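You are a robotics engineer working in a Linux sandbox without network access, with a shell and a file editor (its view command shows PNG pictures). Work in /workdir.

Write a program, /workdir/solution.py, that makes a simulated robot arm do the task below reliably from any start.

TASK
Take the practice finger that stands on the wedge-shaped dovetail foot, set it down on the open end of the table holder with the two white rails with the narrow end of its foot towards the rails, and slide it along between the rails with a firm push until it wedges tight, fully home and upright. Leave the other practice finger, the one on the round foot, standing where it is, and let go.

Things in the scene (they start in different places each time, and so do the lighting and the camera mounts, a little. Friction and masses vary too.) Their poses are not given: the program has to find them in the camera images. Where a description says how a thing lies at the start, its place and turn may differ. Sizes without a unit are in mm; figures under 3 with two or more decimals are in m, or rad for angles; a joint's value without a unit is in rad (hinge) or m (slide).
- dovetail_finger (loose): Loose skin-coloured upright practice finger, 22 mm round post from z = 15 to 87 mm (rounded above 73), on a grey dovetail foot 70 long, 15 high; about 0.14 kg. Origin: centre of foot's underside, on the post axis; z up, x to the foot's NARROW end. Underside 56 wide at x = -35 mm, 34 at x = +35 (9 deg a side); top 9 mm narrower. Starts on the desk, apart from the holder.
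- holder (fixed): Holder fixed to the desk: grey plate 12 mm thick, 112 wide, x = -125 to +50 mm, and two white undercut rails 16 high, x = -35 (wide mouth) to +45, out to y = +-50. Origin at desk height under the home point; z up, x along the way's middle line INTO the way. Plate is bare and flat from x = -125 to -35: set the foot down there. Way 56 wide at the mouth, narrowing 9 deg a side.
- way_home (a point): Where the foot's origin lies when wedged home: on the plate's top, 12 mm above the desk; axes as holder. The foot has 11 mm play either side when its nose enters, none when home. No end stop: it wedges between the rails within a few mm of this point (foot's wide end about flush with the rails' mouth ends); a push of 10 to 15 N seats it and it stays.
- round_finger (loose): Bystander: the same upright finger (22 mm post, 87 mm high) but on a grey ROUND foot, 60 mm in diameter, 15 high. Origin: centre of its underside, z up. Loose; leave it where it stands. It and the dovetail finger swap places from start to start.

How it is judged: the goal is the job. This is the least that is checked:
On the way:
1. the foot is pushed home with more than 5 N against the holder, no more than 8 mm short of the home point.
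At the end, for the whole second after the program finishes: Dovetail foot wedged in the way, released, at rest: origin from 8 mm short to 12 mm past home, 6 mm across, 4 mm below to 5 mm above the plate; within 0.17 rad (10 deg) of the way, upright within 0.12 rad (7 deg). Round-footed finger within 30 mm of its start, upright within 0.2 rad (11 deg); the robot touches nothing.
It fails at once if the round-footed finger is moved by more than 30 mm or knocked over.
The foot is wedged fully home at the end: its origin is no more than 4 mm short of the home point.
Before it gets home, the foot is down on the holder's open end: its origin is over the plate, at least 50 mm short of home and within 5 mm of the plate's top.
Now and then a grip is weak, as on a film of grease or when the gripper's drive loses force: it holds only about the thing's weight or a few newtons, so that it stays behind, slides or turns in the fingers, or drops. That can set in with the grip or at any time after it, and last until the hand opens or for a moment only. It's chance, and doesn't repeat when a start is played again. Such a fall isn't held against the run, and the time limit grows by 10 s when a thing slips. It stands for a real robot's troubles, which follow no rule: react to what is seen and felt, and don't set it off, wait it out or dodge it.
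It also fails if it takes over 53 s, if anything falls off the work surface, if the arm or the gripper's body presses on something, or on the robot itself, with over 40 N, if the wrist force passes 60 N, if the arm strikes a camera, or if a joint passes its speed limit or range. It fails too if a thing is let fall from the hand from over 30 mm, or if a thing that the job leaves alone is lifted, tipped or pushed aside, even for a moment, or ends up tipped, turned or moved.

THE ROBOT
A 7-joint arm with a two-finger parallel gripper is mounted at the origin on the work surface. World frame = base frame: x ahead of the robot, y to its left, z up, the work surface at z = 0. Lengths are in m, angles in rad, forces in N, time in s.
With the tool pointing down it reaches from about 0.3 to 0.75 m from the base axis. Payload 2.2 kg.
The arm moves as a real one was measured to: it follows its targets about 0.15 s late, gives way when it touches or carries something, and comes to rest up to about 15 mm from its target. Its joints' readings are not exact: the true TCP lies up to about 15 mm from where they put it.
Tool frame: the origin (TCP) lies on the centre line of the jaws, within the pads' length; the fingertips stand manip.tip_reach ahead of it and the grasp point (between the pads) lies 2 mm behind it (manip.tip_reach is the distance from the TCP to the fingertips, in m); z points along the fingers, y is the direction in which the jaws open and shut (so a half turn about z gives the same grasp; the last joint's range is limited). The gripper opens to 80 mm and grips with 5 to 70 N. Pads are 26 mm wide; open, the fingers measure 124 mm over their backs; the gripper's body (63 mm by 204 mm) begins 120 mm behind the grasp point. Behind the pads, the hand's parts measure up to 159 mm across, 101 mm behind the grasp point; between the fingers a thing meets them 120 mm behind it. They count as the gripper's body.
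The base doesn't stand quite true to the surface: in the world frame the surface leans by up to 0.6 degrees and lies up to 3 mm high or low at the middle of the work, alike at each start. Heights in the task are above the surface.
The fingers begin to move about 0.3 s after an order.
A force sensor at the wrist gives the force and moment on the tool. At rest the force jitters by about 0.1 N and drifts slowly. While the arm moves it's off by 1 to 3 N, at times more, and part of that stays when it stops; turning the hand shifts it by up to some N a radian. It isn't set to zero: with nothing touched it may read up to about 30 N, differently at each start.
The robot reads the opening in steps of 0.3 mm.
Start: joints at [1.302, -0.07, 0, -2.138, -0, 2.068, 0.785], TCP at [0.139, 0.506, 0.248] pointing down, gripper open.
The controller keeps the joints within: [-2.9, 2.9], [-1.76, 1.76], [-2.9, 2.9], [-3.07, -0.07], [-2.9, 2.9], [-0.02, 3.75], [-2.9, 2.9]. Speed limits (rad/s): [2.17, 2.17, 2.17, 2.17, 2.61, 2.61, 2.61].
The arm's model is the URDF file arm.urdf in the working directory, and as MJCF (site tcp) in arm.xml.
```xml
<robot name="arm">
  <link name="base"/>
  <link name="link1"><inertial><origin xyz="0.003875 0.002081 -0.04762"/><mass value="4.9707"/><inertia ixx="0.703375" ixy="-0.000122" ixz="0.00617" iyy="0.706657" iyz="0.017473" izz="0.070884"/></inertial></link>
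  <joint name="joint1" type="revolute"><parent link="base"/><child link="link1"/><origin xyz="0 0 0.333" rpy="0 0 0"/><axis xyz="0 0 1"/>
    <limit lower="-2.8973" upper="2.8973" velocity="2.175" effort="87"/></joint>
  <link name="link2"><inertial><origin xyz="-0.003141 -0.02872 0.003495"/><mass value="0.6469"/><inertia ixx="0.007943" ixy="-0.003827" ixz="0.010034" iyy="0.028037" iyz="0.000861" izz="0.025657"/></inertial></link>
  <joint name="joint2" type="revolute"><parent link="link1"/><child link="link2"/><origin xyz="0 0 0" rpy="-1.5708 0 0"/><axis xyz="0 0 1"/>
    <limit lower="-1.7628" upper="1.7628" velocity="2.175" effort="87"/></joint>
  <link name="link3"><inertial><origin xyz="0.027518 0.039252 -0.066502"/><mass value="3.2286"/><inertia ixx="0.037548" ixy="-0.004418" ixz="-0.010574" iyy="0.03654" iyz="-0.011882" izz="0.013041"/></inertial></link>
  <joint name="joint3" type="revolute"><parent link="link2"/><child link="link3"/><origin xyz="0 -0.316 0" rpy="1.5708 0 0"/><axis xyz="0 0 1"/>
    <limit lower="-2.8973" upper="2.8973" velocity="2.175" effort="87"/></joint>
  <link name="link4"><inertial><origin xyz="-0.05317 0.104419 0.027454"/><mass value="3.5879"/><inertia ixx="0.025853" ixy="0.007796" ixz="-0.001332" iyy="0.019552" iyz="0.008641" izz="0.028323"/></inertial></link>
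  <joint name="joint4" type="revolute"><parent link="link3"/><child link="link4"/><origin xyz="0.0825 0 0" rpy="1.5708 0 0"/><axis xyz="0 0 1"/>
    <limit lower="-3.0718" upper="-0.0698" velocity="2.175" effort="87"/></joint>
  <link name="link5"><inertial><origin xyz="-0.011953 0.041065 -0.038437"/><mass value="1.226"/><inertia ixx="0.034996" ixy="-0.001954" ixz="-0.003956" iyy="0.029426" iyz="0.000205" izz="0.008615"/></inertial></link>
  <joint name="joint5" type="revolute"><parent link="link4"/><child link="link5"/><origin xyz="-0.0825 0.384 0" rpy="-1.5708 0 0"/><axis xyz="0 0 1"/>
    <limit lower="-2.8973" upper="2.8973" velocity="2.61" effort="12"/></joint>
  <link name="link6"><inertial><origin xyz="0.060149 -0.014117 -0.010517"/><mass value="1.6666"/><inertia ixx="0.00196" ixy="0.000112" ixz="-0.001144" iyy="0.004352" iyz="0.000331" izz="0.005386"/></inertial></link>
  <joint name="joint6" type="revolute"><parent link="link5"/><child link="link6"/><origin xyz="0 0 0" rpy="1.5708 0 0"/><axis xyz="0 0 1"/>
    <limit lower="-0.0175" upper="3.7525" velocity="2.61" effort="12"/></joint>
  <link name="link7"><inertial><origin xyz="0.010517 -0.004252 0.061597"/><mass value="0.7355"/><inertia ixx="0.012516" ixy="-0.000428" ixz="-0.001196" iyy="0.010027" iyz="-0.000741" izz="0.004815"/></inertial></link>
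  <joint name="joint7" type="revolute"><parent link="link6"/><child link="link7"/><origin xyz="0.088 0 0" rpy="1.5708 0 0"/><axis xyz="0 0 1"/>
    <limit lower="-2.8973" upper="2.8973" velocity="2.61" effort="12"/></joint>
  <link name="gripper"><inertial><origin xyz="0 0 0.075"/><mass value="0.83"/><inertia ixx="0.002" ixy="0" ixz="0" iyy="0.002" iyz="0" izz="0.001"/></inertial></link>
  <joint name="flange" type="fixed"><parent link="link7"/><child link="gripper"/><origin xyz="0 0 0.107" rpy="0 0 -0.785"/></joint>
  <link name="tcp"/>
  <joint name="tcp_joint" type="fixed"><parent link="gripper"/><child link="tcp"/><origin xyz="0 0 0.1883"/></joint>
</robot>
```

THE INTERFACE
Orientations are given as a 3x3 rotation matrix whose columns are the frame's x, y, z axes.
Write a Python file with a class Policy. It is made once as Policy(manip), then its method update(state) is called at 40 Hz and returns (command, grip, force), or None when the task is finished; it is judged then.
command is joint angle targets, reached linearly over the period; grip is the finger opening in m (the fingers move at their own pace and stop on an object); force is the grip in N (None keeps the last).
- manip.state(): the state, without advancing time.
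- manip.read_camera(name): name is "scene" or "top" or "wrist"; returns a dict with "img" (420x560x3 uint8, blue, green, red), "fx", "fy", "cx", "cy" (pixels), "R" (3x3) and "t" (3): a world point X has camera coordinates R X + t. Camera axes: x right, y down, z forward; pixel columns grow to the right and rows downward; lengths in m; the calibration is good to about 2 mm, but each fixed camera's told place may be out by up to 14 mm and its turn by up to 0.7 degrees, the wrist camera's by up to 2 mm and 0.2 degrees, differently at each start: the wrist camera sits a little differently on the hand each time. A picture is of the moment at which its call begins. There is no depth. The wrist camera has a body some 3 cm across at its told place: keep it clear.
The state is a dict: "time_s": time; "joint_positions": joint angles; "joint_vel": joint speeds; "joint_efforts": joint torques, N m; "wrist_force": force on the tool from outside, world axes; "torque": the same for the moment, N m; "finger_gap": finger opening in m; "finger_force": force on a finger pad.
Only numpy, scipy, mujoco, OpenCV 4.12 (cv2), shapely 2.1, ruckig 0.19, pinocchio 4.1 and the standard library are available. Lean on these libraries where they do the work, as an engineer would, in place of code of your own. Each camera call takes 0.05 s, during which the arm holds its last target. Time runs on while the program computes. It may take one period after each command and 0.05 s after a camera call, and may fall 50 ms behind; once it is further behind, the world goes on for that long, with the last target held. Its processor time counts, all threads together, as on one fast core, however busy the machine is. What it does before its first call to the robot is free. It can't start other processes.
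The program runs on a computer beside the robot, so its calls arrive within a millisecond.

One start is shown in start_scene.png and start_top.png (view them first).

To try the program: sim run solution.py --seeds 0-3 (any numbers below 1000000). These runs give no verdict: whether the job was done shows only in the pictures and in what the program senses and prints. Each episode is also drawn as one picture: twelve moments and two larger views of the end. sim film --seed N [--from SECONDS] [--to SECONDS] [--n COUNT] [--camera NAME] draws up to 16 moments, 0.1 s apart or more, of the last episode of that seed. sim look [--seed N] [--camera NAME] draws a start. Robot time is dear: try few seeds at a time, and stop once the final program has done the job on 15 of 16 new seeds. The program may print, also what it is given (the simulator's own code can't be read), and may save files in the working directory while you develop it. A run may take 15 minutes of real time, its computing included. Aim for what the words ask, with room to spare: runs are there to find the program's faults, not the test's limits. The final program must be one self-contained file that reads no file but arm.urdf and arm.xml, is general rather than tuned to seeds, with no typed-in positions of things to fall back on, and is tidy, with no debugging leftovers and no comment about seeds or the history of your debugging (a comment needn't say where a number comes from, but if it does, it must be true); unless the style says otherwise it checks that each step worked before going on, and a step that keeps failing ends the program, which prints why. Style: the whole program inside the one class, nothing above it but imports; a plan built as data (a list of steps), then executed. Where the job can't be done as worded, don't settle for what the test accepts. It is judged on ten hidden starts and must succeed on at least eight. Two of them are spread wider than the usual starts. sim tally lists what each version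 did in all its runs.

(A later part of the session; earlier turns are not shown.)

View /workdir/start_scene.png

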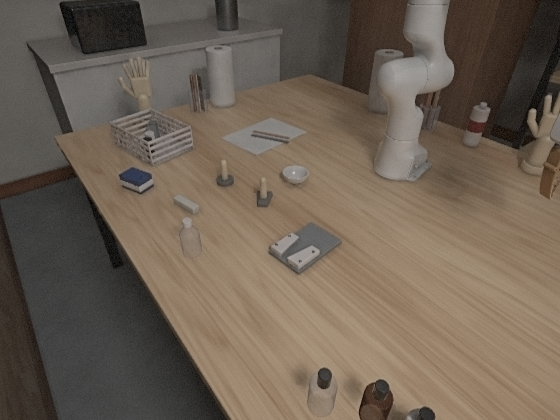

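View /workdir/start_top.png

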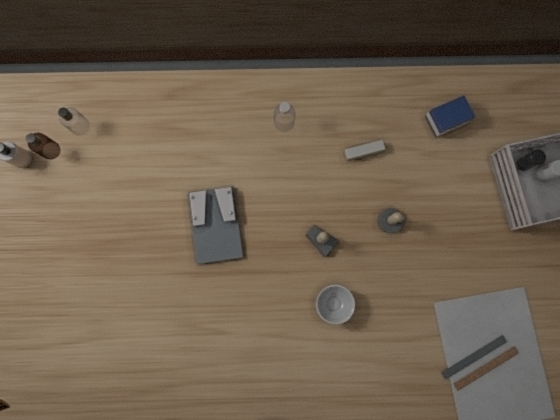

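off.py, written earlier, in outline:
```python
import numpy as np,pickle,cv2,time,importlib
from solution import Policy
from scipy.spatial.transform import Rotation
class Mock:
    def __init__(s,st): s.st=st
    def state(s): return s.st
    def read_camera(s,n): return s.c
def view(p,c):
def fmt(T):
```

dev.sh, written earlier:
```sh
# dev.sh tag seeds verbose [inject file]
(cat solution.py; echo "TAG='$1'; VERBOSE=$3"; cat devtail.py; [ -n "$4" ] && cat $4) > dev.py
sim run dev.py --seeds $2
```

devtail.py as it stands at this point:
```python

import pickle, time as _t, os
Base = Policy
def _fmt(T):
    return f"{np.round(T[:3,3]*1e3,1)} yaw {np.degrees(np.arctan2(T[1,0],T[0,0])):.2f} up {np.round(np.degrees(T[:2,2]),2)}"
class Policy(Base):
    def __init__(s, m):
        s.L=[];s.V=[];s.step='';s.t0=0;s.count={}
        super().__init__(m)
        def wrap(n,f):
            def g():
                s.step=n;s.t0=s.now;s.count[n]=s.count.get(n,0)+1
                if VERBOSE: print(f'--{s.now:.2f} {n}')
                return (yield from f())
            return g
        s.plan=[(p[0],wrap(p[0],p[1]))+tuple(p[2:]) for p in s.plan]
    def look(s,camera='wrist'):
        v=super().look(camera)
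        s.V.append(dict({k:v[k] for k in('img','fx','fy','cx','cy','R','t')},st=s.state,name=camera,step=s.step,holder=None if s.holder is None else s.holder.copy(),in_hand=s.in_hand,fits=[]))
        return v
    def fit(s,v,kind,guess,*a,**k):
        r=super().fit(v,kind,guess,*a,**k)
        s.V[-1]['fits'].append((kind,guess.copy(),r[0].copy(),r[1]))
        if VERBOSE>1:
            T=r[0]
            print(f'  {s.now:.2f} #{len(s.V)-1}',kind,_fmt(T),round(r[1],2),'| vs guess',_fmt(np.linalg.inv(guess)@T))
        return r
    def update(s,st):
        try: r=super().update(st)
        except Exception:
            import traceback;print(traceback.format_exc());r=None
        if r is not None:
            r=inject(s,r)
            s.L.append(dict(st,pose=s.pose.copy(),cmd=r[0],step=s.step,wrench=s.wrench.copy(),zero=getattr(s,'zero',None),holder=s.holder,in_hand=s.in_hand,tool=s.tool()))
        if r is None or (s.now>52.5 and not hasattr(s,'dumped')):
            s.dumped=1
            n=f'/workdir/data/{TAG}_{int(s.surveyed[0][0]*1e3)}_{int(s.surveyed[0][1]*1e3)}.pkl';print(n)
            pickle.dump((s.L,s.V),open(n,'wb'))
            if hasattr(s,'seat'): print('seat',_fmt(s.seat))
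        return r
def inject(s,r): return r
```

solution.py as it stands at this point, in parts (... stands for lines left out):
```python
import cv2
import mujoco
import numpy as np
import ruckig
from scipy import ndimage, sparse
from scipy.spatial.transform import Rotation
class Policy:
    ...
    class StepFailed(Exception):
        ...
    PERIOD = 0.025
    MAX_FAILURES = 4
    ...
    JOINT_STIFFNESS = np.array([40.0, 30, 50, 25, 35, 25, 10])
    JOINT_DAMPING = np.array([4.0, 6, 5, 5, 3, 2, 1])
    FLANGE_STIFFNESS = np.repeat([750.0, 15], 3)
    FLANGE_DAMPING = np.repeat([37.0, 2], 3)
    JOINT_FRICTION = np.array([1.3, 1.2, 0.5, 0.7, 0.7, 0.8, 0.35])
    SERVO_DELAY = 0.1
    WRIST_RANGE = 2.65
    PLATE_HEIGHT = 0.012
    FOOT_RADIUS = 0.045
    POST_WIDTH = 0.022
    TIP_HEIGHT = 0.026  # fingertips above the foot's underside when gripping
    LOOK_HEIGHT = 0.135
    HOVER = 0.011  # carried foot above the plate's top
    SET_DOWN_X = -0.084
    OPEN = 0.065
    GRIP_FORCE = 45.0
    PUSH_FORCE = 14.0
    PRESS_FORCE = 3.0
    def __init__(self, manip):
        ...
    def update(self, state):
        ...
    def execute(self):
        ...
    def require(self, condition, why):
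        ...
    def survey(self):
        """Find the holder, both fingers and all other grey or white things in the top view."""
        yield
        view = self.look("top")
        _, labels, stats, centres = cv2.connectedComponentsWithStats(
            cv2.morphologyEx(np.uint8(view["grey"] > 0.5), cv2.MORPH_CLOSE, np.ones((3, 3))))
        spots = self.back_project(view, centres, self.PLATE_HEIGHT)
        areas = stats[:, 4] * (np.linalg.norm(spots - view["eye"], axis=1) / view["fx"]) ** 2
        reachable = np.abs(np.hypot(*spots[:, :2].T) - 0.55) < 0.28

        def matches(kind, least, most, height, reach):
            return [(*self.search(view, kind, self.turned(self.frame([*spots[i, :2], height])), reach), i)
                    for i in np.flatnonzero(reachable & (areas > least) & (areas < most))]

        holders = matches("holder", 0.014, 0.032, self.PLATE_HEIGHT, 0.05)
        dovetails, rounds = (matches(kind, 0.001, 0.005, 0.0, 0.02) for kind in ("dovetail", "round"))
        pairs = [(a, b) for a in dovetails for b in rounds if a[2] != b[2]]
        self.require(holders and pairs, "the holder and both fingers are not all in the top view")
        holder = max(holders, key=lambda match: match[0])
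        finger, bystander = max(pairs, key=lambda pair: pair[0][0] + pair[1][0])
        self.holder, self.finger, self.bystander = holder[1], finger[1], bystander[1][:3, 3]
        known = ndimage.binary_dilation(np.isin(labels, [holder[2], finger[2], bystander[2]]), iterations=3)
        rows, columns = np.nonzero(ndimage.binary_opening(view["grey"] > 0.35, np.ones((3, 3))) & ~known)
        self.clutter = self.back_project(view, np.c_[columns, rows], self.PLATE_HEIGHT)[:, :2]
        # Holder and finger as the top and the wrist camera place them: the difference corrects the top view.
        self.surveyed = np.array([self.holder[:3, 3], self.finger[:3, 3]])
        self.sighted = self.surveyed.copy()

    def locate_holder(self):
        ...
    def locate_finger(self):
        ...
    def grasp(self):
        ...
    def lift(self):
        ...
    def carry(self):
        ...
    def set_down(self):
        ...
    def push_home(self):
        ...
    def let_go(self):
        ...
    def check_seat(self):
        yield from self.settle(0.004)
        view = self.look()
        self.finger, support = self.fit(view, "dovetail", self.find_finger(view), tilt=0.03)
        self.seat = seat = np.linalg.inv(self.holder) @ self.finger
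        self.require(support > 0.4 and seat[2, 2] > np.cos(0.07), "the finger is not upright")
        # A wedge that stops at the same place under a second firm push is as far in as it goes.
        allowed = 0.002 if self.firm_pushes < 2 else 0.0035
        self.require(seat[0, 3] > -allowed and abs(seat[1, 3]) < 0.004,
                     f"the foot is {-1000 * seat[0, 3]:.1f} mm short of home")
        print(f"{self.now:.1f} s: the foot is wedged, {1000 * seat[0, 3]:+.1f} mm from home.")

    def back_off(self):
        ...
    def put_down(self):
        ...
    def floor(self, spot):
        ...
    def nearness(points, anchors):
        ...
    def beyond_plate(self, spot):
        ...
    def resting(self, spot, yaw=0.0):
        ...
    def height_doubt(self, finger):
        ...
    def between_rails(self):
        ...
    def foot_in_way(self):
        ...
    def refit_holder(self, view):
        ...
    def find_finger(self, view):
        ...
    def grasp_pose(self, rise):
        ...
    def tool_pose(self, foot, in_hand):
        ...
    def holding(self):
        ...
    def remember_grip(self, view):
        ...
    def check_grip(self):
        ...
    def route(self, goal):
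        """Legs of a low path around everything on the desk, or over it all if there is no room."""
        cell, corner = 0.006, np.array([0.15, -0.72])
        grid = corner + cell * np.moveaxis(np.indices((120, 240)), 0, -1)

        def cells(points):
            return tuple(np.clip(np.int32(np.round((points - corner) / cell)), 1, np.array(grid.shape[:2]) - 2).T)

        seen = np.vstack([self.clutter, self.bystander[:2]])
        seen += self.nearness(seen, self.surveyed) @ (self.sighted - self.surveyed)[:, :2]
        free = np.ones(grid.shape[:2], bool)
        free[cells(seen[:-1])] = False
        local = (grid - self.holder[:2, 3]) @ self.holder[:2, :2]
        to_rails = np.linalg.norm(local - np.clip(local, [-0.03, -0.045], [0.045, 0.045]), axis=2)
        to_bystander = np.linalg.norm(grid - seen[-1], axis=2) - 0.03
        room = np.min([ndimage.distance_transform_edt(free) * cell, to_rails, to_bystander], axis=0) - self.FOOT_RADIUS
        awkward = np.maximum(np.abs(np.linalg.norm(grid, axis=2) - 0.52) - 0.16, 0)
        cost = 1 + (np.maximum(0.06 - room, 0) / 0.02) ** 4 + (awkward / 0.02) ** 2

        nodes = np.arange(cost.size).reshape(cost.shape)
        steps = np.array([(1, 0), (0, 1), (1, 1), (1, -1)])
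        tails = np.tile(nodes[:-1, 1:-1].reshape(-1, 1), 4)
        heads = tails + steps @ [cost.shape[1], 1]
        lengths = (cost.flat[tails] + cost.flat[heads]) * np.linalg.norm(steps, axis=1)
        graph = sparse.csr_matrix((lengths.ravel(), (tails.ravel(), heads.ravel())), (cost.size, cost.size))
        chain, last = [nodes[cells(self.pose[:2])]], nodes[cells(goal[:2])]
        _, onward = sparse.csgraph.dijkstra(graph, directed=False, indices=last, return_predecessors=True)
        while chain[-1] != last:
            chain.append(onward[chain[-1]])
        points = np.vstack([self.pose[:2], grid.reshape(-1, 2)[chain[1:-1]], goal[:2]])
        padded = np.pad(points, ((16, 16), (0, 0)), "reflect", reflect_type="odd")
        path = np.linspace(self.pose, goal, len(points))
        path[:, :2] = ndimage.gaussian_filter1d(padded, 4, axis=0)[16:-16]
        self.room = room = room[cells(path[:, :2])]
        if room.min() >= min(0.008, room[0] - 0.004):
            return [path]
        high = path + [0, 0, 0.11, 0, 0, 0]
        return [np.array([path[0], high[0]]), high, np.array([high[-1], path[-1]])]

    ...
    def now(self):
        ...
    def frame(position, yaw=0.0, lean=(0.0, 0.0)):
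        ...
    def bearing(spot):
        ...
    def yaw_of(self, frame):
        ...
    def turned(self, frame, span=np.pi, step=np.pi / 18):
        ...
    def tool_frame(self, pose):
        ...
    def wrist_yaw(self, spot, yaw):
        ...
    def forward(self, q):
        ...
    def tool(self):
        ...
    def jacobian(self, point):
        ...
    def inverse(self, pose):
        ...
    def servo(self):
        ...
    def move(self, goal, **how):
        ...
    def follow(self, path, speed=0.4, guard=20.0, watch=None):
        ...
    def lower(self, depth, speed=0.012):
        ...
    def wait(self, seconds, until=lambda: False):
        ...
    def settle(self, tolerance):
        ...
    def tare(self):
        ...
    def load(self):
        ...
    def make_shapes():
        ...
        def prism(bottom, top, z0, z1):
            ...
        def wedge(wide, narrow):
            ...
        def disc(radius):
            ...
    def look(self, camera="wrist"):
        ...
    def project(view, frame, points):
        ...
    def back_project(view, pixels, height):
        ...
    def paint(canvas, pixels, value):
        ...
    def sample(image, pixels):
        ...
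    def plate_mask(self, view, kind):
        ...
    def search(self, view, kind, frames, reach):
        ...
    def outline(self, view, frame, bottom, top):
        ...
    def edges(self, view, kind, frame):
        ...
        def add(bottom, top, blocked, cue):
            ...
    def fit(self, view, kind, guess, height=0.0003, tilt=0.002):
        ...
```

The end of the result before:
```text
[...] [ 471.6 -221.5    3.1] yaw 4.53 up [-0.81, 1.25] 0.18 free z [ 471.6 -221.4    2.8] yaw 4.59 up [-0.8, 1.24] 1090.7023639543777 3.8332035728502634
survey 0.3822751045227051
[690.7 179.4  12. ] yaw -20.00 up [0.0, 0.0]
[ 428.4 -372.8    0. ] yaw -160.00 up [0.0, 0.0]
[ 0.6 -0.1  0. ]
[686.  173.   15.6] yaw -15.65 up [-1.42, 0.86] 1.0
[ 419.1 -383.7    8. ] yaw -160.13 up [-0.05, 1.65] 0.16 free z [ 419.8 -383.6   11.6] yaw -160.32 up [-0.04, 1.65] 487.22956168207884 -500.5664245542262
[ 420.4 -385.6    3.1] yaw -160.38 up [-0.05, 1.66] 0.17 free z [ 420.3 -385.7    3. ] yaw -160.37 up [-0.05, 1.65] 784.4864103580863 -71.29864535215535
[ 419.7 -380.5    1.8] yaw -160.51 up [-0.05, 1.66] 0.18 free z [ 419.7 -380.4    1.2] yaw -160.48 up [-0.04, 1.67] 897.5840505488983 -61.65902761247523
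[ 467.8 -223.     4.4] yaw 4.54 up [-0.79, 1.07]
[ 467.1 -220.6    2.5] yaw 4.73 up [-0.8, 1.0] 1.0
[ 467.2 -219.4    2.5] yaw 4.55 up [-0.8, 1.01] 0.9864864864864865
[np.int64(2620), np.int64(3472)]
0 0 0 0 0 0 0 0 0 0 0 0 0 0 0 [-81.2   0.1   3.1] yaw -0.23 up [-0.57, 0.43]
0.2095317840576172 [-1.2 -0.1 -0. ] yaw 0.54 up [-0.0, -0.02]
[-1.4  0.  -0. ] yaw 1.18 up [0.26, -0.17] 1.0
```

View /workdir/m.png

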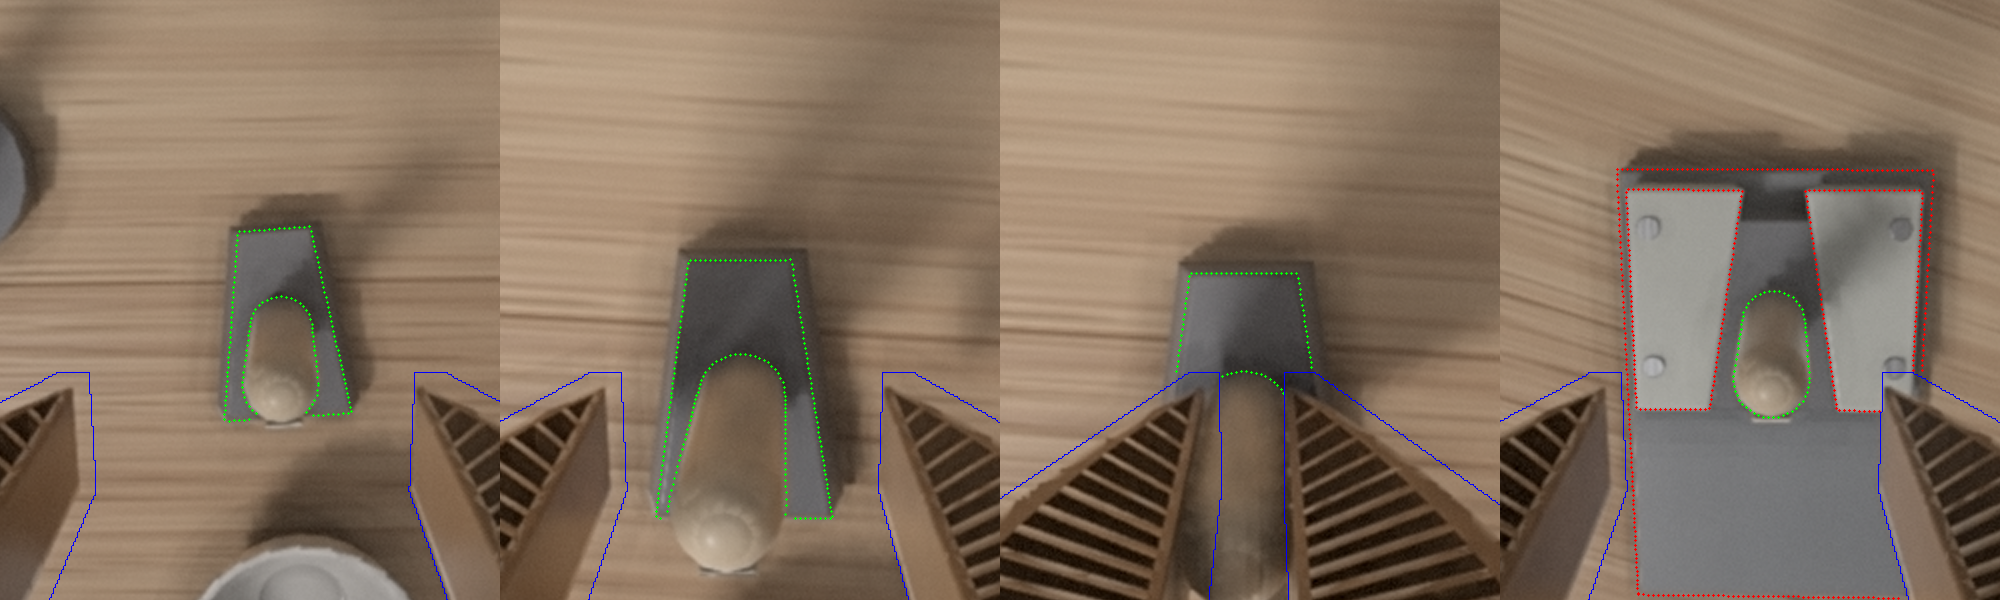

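```bash
cd /workdir; sed -i 's/allowed = 0.002 if/allowed = 0.0025 if/' solution.py
python - <<'E'
s=open('devtail.py').read()
s=s.replace("    def update(s,st):","""    def check_grip(s):
        try: return super().check_grip()
        finally: s.ch=getattr(s,'ch',[])+[int(getattr(s,'changed',-1))]
    def update(s,st):""").replace("            if hasattr(s,'seat')","            print('changed',getattr(s,'ch',None),'room',np.round([s.room[0],s.room.min()],3) if hasattr(s,'room') else None)\n            if hasattr(s,'seat')")
open('devtail.py','w').write(s)
E
bash dev.sh b 2-5 2
```

```text
seed 2: ran (26.38 s, 0.66 s of it while the program computed)
  peaks (forces smoothed over 0.04 s; joint_speed as a share of its limit): {'wrist_N': 14.17, 'joint_speed': 0.42}
  printed:
    --0.00 survey
    --0.03 locate holder
      2.70 #1 holder [686.1 173.4  15.2] yaw -15.68 up [-1.41  0.8 ] 1.0 | vs guess [0.5 0.1 3.2] yaw 1.46 up [-1.58  0.35]
    --2.70 locate finger
      5.08 #2 dovetail [ 421.  -382.4    4. ] yaw -160.52 up [-0.08  1.57] 1.0 | vs guess [1.  0.3 0.8] yaw -0.51 up [-0.01  0.06]
    --5.08 grasp
      6.97 #3 dovetail [ 422.8 -379.9    2.5] yaw -160.32 up [-0.05  1.5 ] 1.0 | vs guess [-2.6 -1.8 -1.4] yaw 0.20 up [-0.01  0.07]
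      9.24 #4 dovetail [ 422.9 -379.3    2.5] yaw -159.91 up [-0.06  1.5 ] 1.0 | vs guess [-0.3 -0.6  0. ] yaw 0.40 up [ 0.01 -0.  ]
    --9.24 lift
    --10.44 carry
    --16.27 set down
      16.42 #38 holder [684.5 177.   16. ] yaw -15.46 up [-1.79  0.81] 0.98 | vs guess [-2.4  3.   0.9] yaw 0.22 up [-0.37 -0.1 ]
      18.19 #39 holder [684.4 177.2  16.1] yaw -15.46 up [-1.97  0.87] 0.97 | vs guess [-0.2  0.2  0. ] yaw -0.00 up [-0.19  0.01]
    --18.19 push home
    --22.62 let go
    --24.69 check seat
      24.84 #40 holder [686.  171.8  15.4] yaw -15.71 up [-1.53  0.97] 1.0 | vs guess [ 2.9 -4.8 -0.7] yaw -0.25 up [0.41 0.22]
      24.84 #40 dovetail [684.6 171.9  15.4] yaw -14.63 up [-1.53  0.95] 1.0 | vs guess [-0.3 -0.3 -0. ] yaw 0.48 up [ 0.   -0.02]
      24.84 #40 dovetail [684.5 172.   15.4] yaw -14.03 up [-1.27  0.8 ] 1.0 | vs guess [-0.2  0.1  0. ] yaw 0.60 up [ 0.28 -0.08]
    24.8 s: the foot is wedged, -1.5 mm from home.
    /workdir/data/b_690_179.pkl
    changed [0, 0, 0, 0, 0, 0, 0, 0, 0, 0, 0, 0, 0, 0, 0, 0, 7, 6, 7, 7, 0, 2, 0, 0, 0, 0, 0, 0, 0, 0, 0, 0, 0, 0, 0] room [-0.027 -0.027]
    seat [-1.5 -0.2 -0. ] yaw 1.68 up [ 0.29 -0.09]
seed 3: ran (26.34 s, 0.67 s of it while the program computed)
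  peaks (forces smoothed over 0.04 s; joint_speed as a share of its limit): {'wrist_N': 13.94, 'joint_speed': 0.43}
  printed:
    --0.00 survey
    --0.03 locate holder
      2.35 #1 holder [485.5 164.8  15.2] yaw 4.31 up [-0.98  0.23] 1.0 | vs guess [-0.1 -0.9  3.2] yaw -1.42 up [-0.95  0.32]
    --2.35 locate finger
      4.25 #2 dovetail [ 459.3 -281.2    4.3] yaw -77.00 up [-0.48  0.87] 0.99 | vs guess [ 1.6 -0.1  1.2] yaw 3.00 up [ 0.02 -0.04]
    --4.25 grasp
      6.18 #3 dovetail [ 459.4 -278.     2.5] yaw -76.69 up [-0.49  0.88] 1.0 | vs guess [-3.1  0.7 -1.7] yaw 0.31 up [-0. -0.]
      8.48 #4 dovetail [ 458.9 -277.6    2.6] yaw -76.83 up [-0.48  0.87] 1.0 | vs guess [-0.6 -0.4  0. ] yaw -0.14 up [0. 0.]
    --8.48 lift
    --9.68 carry
    --15.51 set down
      15.66 #38 holder [483.7 168.5  15.3] yaw 4.48 up [-1.43 -0.07] 0.98 | vs guess [-1.5  3.8  0.1] yaw 0.16 up [-0.48 -0.26]
      18.13 #39 holder [483.5 168.8  15.2] yaw 4.51 up [-1.58 -0.18] 0.98 | vs guess [-0.2  0.2 -0.1] yaw 0.03 up [-0.15 -0.1 ]
    --18.13 push home
    --22.56 let go
    --24.63 check seat
      24.78 #40 holder [486.1 163.7  15.1] yaw 4.30 up [-1.22  0.25] 1.0 | vs guess [ 2.3 -5.3 -0.2] yaw -0.21 up [0.39 0.4 ]
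      24.78 #40 dovetail [485.1 163.5  15.1] yaw 4.19 up [-1.21  0.25] 1.0 | vs guess [-0.3  0.5 -0. ] yaw -0.01 up [ 0.01 -0.  ]
      24.78 #40 dovetail [484.7 163.7  15.1] yaw 4.01 up [-0.77  0.08] 1.0 | vs guess [-0.4  0.2  0. ] yaw -0.19 up [ 0.43 -0.2 ]
    24.8 s: the foot is wedged, -1.4 mm from home.
    /workdir/data/b_478_157.pkl
    changed [0, 0, 0, 0, 0, 0, 0, 0, 0, 0, 0, 0, 0, 0, 0, 0, 0, 0, 0, 0, 0, 0, 0, 0, 0, 0, 0, 0, 0, 0, 0, 0, 0, 0, 0] room [-0.027 -0.027]
    seat [-1.4  0.1  0. ] yaw -0.29 up [ 0.44 -0.21]
seed 4: ran (26.39 s, 0.74 s of it while the program computed)
  peaks (forces smoothed over 0.04 s; joint_speed as a share of its limit): {'wrist_N': 13.45, 'joint_speed': 0.36}
  printed:
    --0.00 survey
    --0.03 locate holder
      2.59 #1 holder [671.1 263.3  14.8] yaw -15.98 up [-1.68  0.08] 1.0 | vs guess [0.5 1.3 2.8] yaw 1.15 up [-1.63 -0.41]
    --2.59 locate finger
      5.04 #2 dovetail [ 550.9 -364.1    2.3] yaw -27.62 up [-0.93  1.39] 0.99 | vs guess [ 1.2  0.6 -0.5] yaw 2.37 up [-0.01 -0.05]
    --5.04 grasp
      7.20 #3 dovetail [ 550.8 -361.4    1.1] yaw -27.47 up [-0.92  1.4 ] 1.0 | vs guess [-1.4  2.4 -1.2] yaw 0.14 up [0.   0.01]
      9.47 #4 dovetail [ 550.7 -361.7    1.1] yaw -27.16 up [-0.92  1.39] 1.0 | vs guess [-0.  -0.3  0. ] yaw 0.32 up [-0.   -0.01]
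    --9.47 lift
    --10.65 carry
    --16.50 set down
      16.65 #39 holder [669.4 266.4  15.1] yaw -15.71 up [-1.78  0.13] 0.98 | vs guess [-2.5  2.6  0.3] yaw 0.27 up [-0.11  0.01]
      18.40 #40 holder [669.2 266.6  15. ] yaw -15.70 up [-1.8   0.16] 0.98 | vs guess [-0.2  0.1 -0.1] yaw 0.01 up [-0.03  0.03]
    --18.40 push home
    --22.65 let go
    --24.70 check seat
      24.85 #41 holder [670.9 261.2  14.2] yaw -16.06 up [-1.7   0.15] 1.0 | vs guess [ 3.  -4.8 -0.8] yaw -0.36 up [0.09 0.02]
      24.85 #41 dovetail [670.  261.8  14.2] yaw -17.10 up [-1.68  0.21] 1.0 | vs guess [ 0.8  0.1 -0. ] yaw -1.47 up [-0.    0.06]
      24.85 #41 dovetail [669.7 261.5  14.2] yaw -17.20 up [-1.32  0.56] 1.0 | vs guess [-0.2 -0.4  0. ] yaw -0.10 up [0.25 0.44]
    24.9 s: the foot is wedged, -1.3 mm from home.
    /workdir/data/b_652_265.pkl
    changed [0, 0, 0, 0, 0, 0, 0, 0, 0, 0, 0, 0, 0, 0, 0, 0, 0, 0, 0, 0, 0, 0, 0, 0, 0, 0, 0, 0, 0, 0, 0, 0, 0, 0, 0, 0] room [-0.028 -0.028]
    seat [-1.3 -0.  -0. ] yaw -1.15 up [0.25 0.49]
seed 5: ran (25.07 s, 0.67 s of it while the program computed)
  peaks (forces smoothed over 0.04 s; joint_speed as a share of its limit): {'wrist_N': 14.37, 'joint_speed': 0.63}
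  printed:
    --0.00 survey
    --0.03 locate holder
      2.36 #1 holder [605.7 298.5  14.9] yaw -7.80 up [-1.47  0.33] 1.0 | vs guess [ 0.  -0.3  2.9] yaw -0.66 up [-1.5   0.15]
    --2.36 locate finger
      5.06 #2 dovetail [ 574.8 -137.1    4.4] yaw 119.99 up [-0.88  1.21] 1.0 | vs guess [1.6 0.3 1.5] yaw -0.01 up [-0.   -0.04]
    --5.06 grasp
      6.96 #3 dovetail [ 575.1 -135.3    1.4] yaw 120.13 up [-0.87  1.21] 0.99 | vs guess [ 1.5 -1.1 -2.9] yaw 0.14 up [-0.   -0.01]
      9.26 #4 dovetail [ 573.4 -132.8    1.4] yaw 120.28 up [-0.88  1.21] 0.76 | vs guess [3.  0.3 0.1] yaw 0.15 up [0. 0.]
    --9.26 lift
    --10.46 carry
    --14.48 set down
      14.63 #28 holder [603.7 301.9  15.4] yaw -7.65 up [-1.73  0.21] 0.98 | vs guess [-2.5  3.1  0.6] yaw 0.15 up [-0.24 -0.16]
      16.73 #29 holder [603.5 302.1  15.3] yaw -7.63 up [-1.81  0.16] 0.98 | vs guess [-0.2  0.1 -0.1] yaw 0.02 up [-0.08 -0.05]
    --16.73 push home
    --21.28 let go
    --23.36 check seat
      23.51 #30 holder [605.8 297.2  14.7] yaw -7.85 up [-1.54  0.48] 1.0 | vs guess [ 3.  -4.6 -0.7] yaw -0.22 up [0.22 0.35]
      23.51 #30 dovetail [604.7 297.2  14.6] yaw -7.69 up [-1.53  0.49] 1.0 | vs guess [-0.3  0.8 -0. ] yaw -0.20 up [0.01 0.01]
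      23.51 #30 dovetail [604.4 297.2  14.6] yaw -7.81 up [-1.16  0.46] 1.0 | vs guess [-0.3 -0.   0. ] yaw -0.12 up [0.37 0.03]
    23.5 s: the foot is wedged, -1.4 mm from home.
    /workdir/data/b_594_297.pkl
    changed [0, 0, 0, 0, 0, 0, 0, 0, 0, 0, 0, 0, 0, 0, 0, 0, 1, 10, 2, 0, 0, 0, 0, 0, 0] room [-0.037 -0.037]
    seat [-1.4 -0.2 -0. ] yaw 0.04 up [0.38 0.03]
seed 2 drawn, picture: /workdir/pics/film_9_2.png
seed 3 drawn, picture: /workdir/pics/film_9_3.png
seed 4 drawn, picture: /workdir/pics/film_9_4.png
seed 5 drawn, picture: /workdir/pics/film_9_5.png
4 run
```

```bash
cd /workdir; cat > t6.py <<'E'
from off import *
import sys
O=[]
for f in sys.argv[1:]:
    L,V=pickle.load(open(f,'rb'));p=Policy(Mock(L[0]));p.manip.c=V[0];list(p.survey());v=view(p,V[0])
    im=v['img'].copy();u=np.int32(np.round(p.project(v,np.eye(4),np.c_[p.clutter,np.full(len(p.clutter),.012)])));im[u[:,1],u[:,0],2]=255
    P=np.array([l['tool'][:3,3] for l in L if l['step']=='carry']);Hs=[l for l in L if l['step']=='carry'][0]['holder']
    P+=p.holder[:3,3]-Hs[:3,3];P[:,2]=.012
    cv2.polylines(im,[np.int32(p.project(v,np.eye(4),P))],False,(0,255,0));O.append(cv2.resize(im,None,fx=1.5,fy=1.5))
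while len(O)%2:O.append(O[0]*0)
cv2.imwrite('m.png',np.vstack([np.hstack(O[i:i+2]) for i in range(0,len(O),2)]))
E
python t6.py data/b_*
```

View /workdir/m.png

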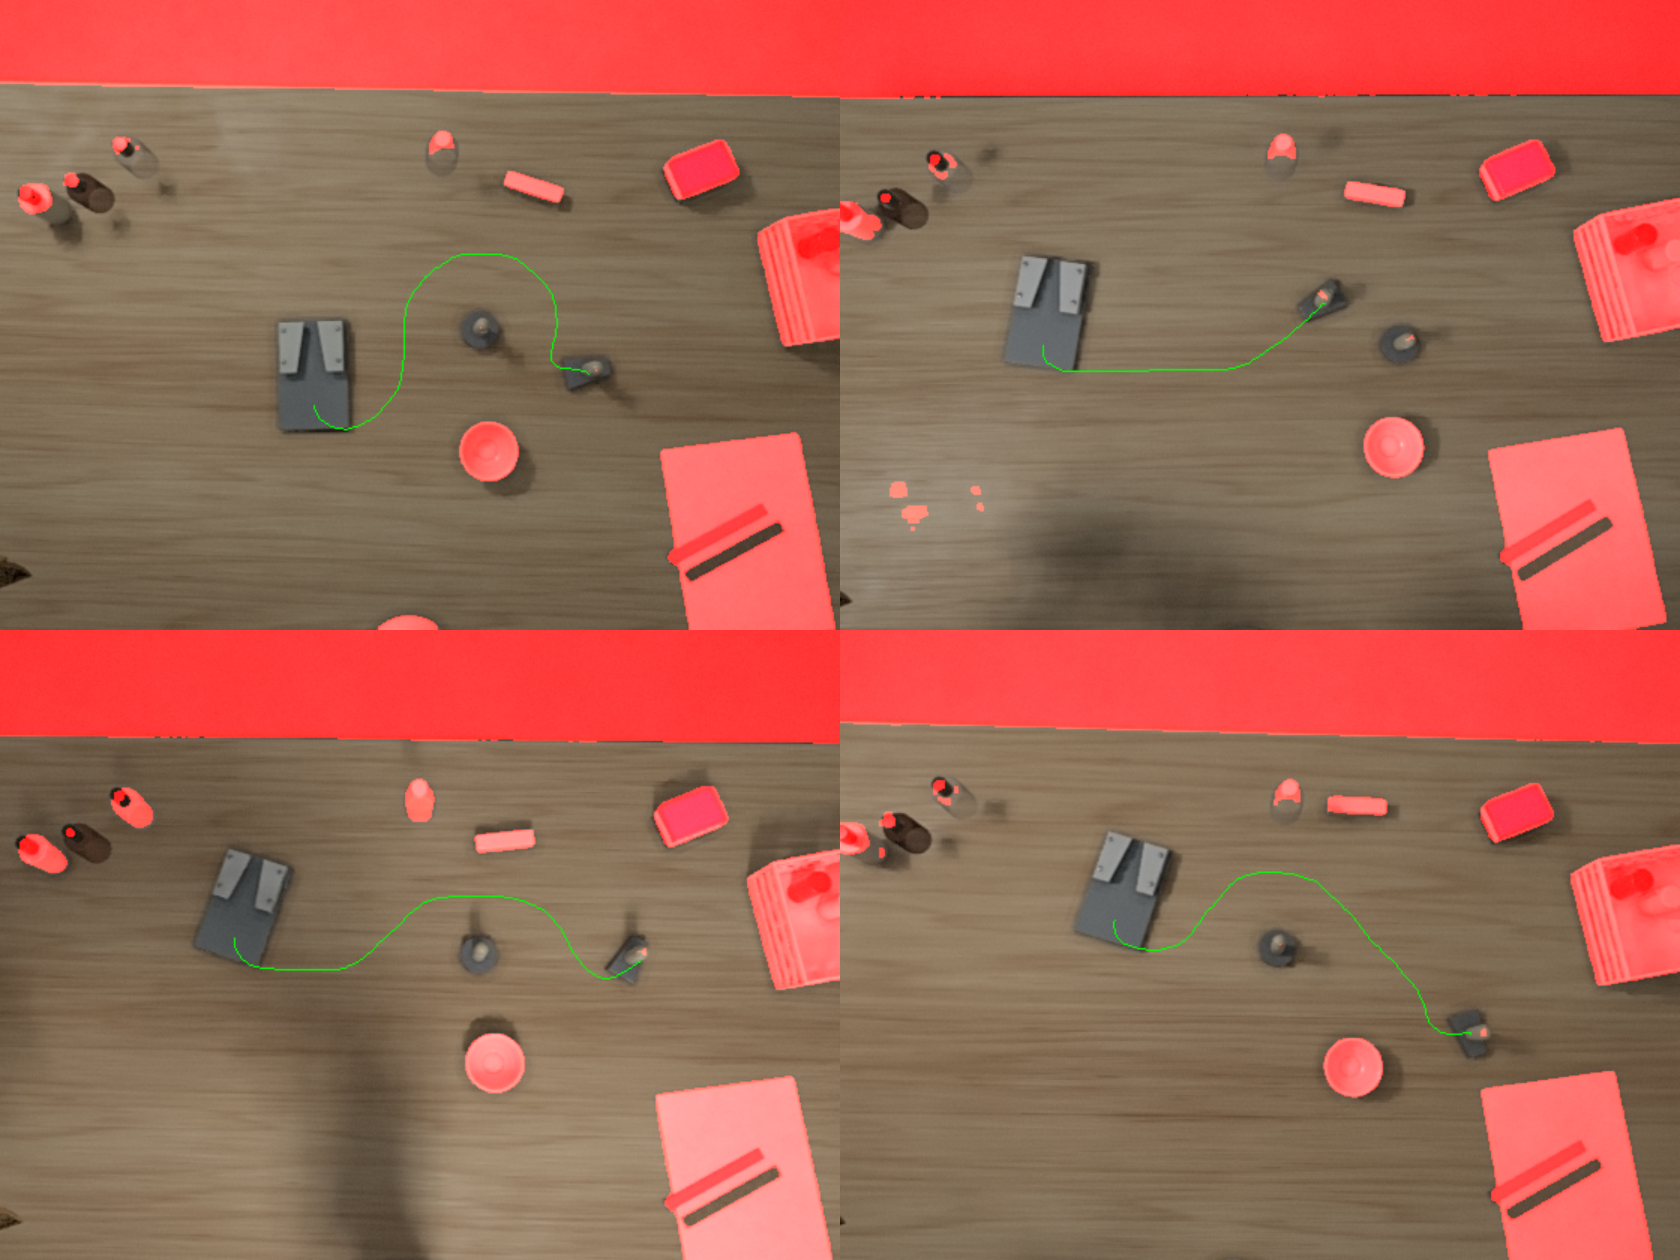

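```bash
cd /workdir; python - <<'E'
s=open('solution.py').read()
s=s.replace('''        known = ndimage.binary_dilation(np.isin(labels, [holder[2], finger[2], bystander[2]]), iterations=3)
''','''        known = np.uint8(np.isin(labels, [holder[2], finger[2], bystander[2]]))
        for _, frame, _ in (finger, bystander):
            self.paint(known, self.project(view, frame, self.shapes["round"]["posts"][0]), 1)
        known = ndimage.binary_dilation(known, iterations=4)
''')
s=s.replace('''        to_rails = np.linalg.norm(local - np.clip(local, [-0.03, -0.045], [0.045, 0.045]), axis=2)
''','''        to_rails = np.linalg.norm(local - np.clip(local, [-0.035, -0.05], [0.045, 0.05]), axis=2) - self.FOOT_RADIUS
''').replace('''        room = np.min([ndimage.distance_transform_edt(free) * cell, to_rails, to_bystander], axis=0) - self.FOOT_RADIUS
''','''        room = np.minimum(ndimage.distance_transform_edt(free) * cell, to_bystander) - self.FOOT_RADIUS
        room = np.minimum(room, 0.02 + 2 * to_rails)  # the rails are fixed and well known, so they need less margin
''')
open('solution.py','w').write(s)
E
cat > inj_head.py <<'E'
def inject(s,r):
    if not hasattr(s,'todo'): s.todo=list(EVENTS(s));s.weak=None
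    if s.weak is None and s.todo and s.in_hand is not None and s.opening==0 and s.todo[0][0](s):
        s.weak=s.todo.pop(0)[1]+(s.now,);print(f'   inject {s.weak} at',np.round(s.foot_in_way()[:3,3]*1e3))
    if s.weak is not None:
        if s.opening>0 or s.now-s.weak[3]>s.weak[2]: s.weak=None
        else: return r[0],s.weak[0],s.weak[1]
    return r
LOOSE=(.0228,45,99);SOFT=(0.,5,99);BLIP=(.026,45,.2)
def at(n,t): return lambda s:s.step==n and s.now-s.t0>t
def edge(d): return lambda s:s.step=='carry' and np.linalg.norm(s.beyond_plate(s.tool()[:3,3]))<d
def way(x): return lambda s:s.step=='push home' and s.foot_in_way()[0,3]>x
E
(cat inj_head.py; echo "def EVENTS(s): return [(at('carry',1.0),LOOSE),(way(-.03),LOOSE)]") > i1.py
(cat inj_head.py; echo "def EVENTS(s): return [(edge(.1),LOOSE),(at('set down',.1),LOOSE)]") > i2.py
bash dev.sh c 6 2 i1.py; bash dev.sh c 7 2 i2.py
```

```text
seed 6: ran (50.65 s, 1.23 s of it while the program computed)
  peaks (forces smoothed over 0.04 s; joint_speed as a share of its limit): {'wrist_N': 14.26, 'joint_speed': 0.44}
  printed:
    --0.00 survey
    --0.03 locate holder
      2.43 #1 holder [591.8 230.8  16.8] yaw -4.11 up [-1.49  0.12] 1.0 | vs guess [ 1.  -1.3  4.8] yaw -1.24 up [-1.5   0.04]
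    --2.43 locate finger
      4.06 #2 dovetail [591.  -69.6   5.2] yaw -78.09 up [-1.25  0.76] 1.0 | vs guess [ 2.  -0.6  0.3] yaw 1.92 up [0.04 0.01]
    --4.06 grasp
      6.35 #3 dovetail [590.3 -66.3   4.1] yaw -77.72 up [-1.2   0.77] 1.0 | vs guess [-3.4  0.  -1.1] yaw 0.37 up [0.01 0.04]
      8.62 #4 dovetail [590.5 -65.9   4.1] yaw -77.70 up [-1.2   0.76] 1.0 | vs guess [-0.4  0.2  0. ] yaw 0.03 up [ 0. -0.]
    --8.62 lift
    9.8 s: 'lift' failed: the finger slipped in the jaws
    --13.10 locate finger
      13.72 #6 dovetail [589.9 -69.3   5.3] yaw -78.15 up [-1.25  0.76] 1.0 | vs guess [0.7 0.3 0.1] yaw 1.86 up [0.04 0.  ]
    --13.72 grasp
      15.70 #7 dovetail [589.2 -66.2   4.1] yaw -77.82 up [-1.2   0.77] 1.0 | vs guess [-3.2 -0.1 -1.2] yaw 0.32 up [0.01 0.05]
      17.98 #8 dovetail [588.8 -65.8   4.1] yaw -77.68 up [-1.21  0.76] 1.0 | vs guess [-0.5 -0.3  0. ] yaw 0.14 up [ 0.01 -0.  ]
    --17.98 lift
    --19.15 carry
       inject (0.0228, 45, 99, 20.175) at [ -48. -240.   12.]
    20.6 s: 'carry' failed: the finger slipped in the jaws
    --23.93 locate finger
      24.57 #18 dovetail [497.3  53.    5.8] yaw -74.48 up [-1.34  0.61] 1.0 | vs guess [ 0.2 -0.7  0.7] yaw -4.47 up [-0.08  0.1 ]
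    --24.57 grasp
      26.93 #19 dovetail [496.6  56.2   4.2] yaw -73.88 up [-1.31  0.61] 1.0 | vs guess [-3.3  0.2 -1.6] yaw 0.60 up [0.01 0.03]
      29.52 #20 dovetail [496.3  56.5   4.2] yaw -73.79 up [-1.31  0.6 ] 1.0 | vs guess [-0.4 -0.3  0. ] yaw 0.09 up [ 0. -0.]
    --29.52 lift
    --30.70 carry
    --32.62 set down
      32.77 #32 holder [590.  234.2  16.7] yaw -3.91 up [-1.56  0.05] 0.98 | vs guess [-2.   3.3 -0. ] yaw 0.20 up [-0.06 -0.08]
      34.42 #33 holder [589.9 234.3  16.7] yaw -3.88 up [-1.66 -0.02] 0.98 | vs guess [-0.1  0.1  0. ] yaw 0.03 up [-0.1  -0.07]
    --34.42 push home
       inject (0.0228, 45, 99, 36.075) at [-30.   1.   2.]
    37.1 s: 'push home' failed: the jaws slid along the post
    --39.10 locate finger
      39.75 #34 holder [592.  228.7  16.4] yaw -4.15 up [-1.55  0.27] 1.0 | vs guess [ 2.5 -5.5 -0.4] yaw -0.28 up [0.09 0.29]
      39.75 #34 dovetail [574.7 232.8  15.9] yaw -5.14 up [-1.55  0.25] 1.0 | vs guess [-0.5  0.  -0. ] yaw -0.29 up [0.01 0.01]
    --39.75 grasp
      41.84 #35 dovetail [572.9 235.4  15.8] yaw -7.58 up [-1.53  0.32] 1.0 | vs guess [-2.1  2.4  0. ] yaw -2.44 up [0.02 0.07]
      44.14 #36 dovetail [572.6 235.1  15.8] yaw -7.41 up [-1.52  0.31] 1.0 | vs guess [-0.2 -0.3  0. ] yaw 0.18 up [ 0.   -0.01]
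    --44.14 push home
    --46.79 let go
    --48.87 check seat
      49.04 #37 holder [591.9 229.   16.4] yaw -4.12 up [-1.52  0.27] 1.0 | vs guess [-0.2  0.3  0. ] yaw 0.03 up [0.03 0.01]
      49.04 #37 dovetail [590.4 229.2  16.3] yaw -7.39 up [-1.52  0.26] 1.0 | vs guess [ 0.4 -0.  -0. ] yaw 0.28 up [ 0. -0.]
      49.04 #37 dovetail [590.3 229.2  16.3] yaw -7.26 up [-1.39  0.38] 1.0 | vs guess [-0.1 -0.1 -0. ] yaw 0.13 up [0.11 0.13]
    49.0 s: the foot is wedged, -1.6 mm from home.
    /workdir/data/c_578_234.pkl
    changed [343, 0, 0, 0, 0, 0, 0, 0, 0, 130, 0, 0, 0, 0, 0, 0, 0, 0, 0, 0, 0, 0, 0] room [0.211 0.036]
    seat [-1.6  0.  -0. ] yaw -3.14 up [0.12 0.12]
seed 6 drawn, picture: /workdir/pics/film_10_6.png
1 run
seed 7: ran (47.36 s, 1.03 s of it while the program computed)
  peaks (forces smoothed over 0.04 s; joint_speed as a share of its limit): {'wrist_N': 13.89, 'joint_speed': 0.54}
  printed:
    --0.00 survey
    --0.03 locate holder
      2.57 #1 holder [555.   86.9  14.9] yaw -9.95 up [-0.61  0.61] 1.0 | vs guess [ 0.1 -0.4  2.9] yaw 0.05 up [-0.71  0.49]
    --2.57 locate finger
      4.39 #2 dovetail [ 608.8 -300.6    5. ] yaw 30.70 up [-0.16  0.87] 1.0 | vs guess [1.6 0.  2.1] yaw 0.70 up [0.   0.02]
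    --4.39 grasp
      6.25 #3 dovetail [ 608.6 -298.3    3.5] yaw 30.80 up [-0.17  0.89] 1.0 | vs guess [ 1.   2.1 -1.5] yaw 0.10 up [0.   0.02]
      8.55 #4 dovetail [ 607.6 -296.4    3.5] yaw 30.84 up [-0.17  0.89] 1.0 | vs guess [0.1 2.  0. ] yaw 0.04 up [0. 0.]
    --8.55 lift
    --9.75 carry
       inject (0.0228, 45, 99, 12.875) at [-175. -135.   12.]
    13.3 s: 'carry' failed: the finger slipped in the jaws
    --17.55 locate finger
      18.15 #26 holder [553.1  89.8  15.4] yaw -9.95 up [-0.65  0.62] 0.99 | vs guess [-2.4  2.5  0.5] yaw -0.00 up [-0.04  0.  ]
      18.15 #26 dovetail [391.6  44.9   5.3] yaw -18.26 up [-0.65  0.63] 0.96 | vs guess [ 1.1 -0.9  2. ] yaw 1.74 up [-0.02 -0.03]
    --18.15 grasp
      20.34 #27 dovetail [390.7  47.4   2.9] yaw -18.02 up [-0.68  0.57] 0.94 | vs guess [-1.7  2.1 -2.3] yaw 0.24 up [-0.01 -0.06]
      22.64 #28 dovetail [390.5  48.2   3. ] yaw -17.99 up [-0.67  0.57] 0.85 | vs guess [-0.4  0.6  0. ] yaw 0.02 up [ 0. -0.]
    --22.64 lift
    --23.82 carry
    --25.12 set down
       inject (0.0228, 45, 99, 25.2417) at [-89.   1.  11.]
      25.27 #37 holder [554.1  91.   14.9] yaw -9.76 up [-1.13  0.39] 0.98 | vs guess [ 0.8  1.4 -0.4] yaw 0.18 up [-0.43 -0.3 ]
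    27.9 s: 'set down' failed: the foot did not meet the plate
    --30.24 locate finger
      30.82 #38 holder [555.2  88.   15.5] yaw -9.91 up [-0.92  0.51] 0.94 | vs guess [ 1.6 -2.8  0.5] yaw -0.15 up [0.18 0.15]
      30.82 #38 dovetail [466.6 103.7  13.9] yaw -9.51 up [-0.95  0.45] 0.96 | vs guess [ 0.7 -0.2 -0. ] yaw 0.20 up [ 0.   -0.01]
    --30.82 grasp
      32.73 #39 dovetail [465.2 106.2  13.8] yaw -9.00 up [-0.97  0.42] 0.97 | vs guess [-1.8  2.3  0. ] yaw 0.51 up [-0.01 -0.03]
      34.98 #40 dovetail [465.1 107.1  13.8] yaw -9.10 up [-0.97  0.42] 1.0 | vs guess [-0.2  0.9  0. ] yaw -0.10 up [0. 0.]
    --34.98 lift
    --35.98 carry
    --36.50 set down
      36.65 #44 holder [554.1  91.   15. ] yaw -9.76 up [-1.22  0.44] 0.98 | vs guess [-1.7  2.8 -0.5] yaw 0.15 up [-0.28 -0.13]
      39.08 #45 holder [553.9  91.2  14.9] yaw -9.74 up [-1.35  0.37] 0.98 | vs guess [-0.2  0.2 -0.1] yaw 0.02 up [-0.11 -0.09]
    --39.08 push home
    --43.52 let go
    --45.60 check seat
      45.75 #46 holder [555.5  85.1  14.8] yaw -9.90 up [-0.85  0.69] 1.0 | vs guess [ 2.6 -5.8 -0.1] yaw -0.17 up [0.44 0.41]
      45.75 #46 dovetail [553.6  85.3  14.8] yaw -9.98 up [-0.85  0.69] 1.0 | vs guess [-0.3  0.4 -0. ] yaw -0.30 up [ 0.01 -0.  ]
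      45.75 #46 dovetail [553.5  85.5  14.8] yaw -9.51 up [-0.81  0.51] 1.0 | vs guess [-0.1  0.1 -0. ] yaw 0.48 up [ 0.07 -0.17]
    45.8 s: the foot is wedged, -2.0 mm from home.
    /workdir/data/c_549_88.pkl
    changed [0, 0, 0, 0, 0, 0, 0, 0, 0, 0, 0, 0, 0, 0, 0, 0, 0, 0, 0, 0, 236, 0, 0, 0, 0, 0, 0, 0, 0, 0, 0, 0, 0, 0, 0] room [0.05  0.037]
    seat [-2.  0. -0.] yaw 0.40 up [ 0.08 -0.17]
seed 7 drawn, picture: /workdir/pics/film_11_7.png
1 run
```

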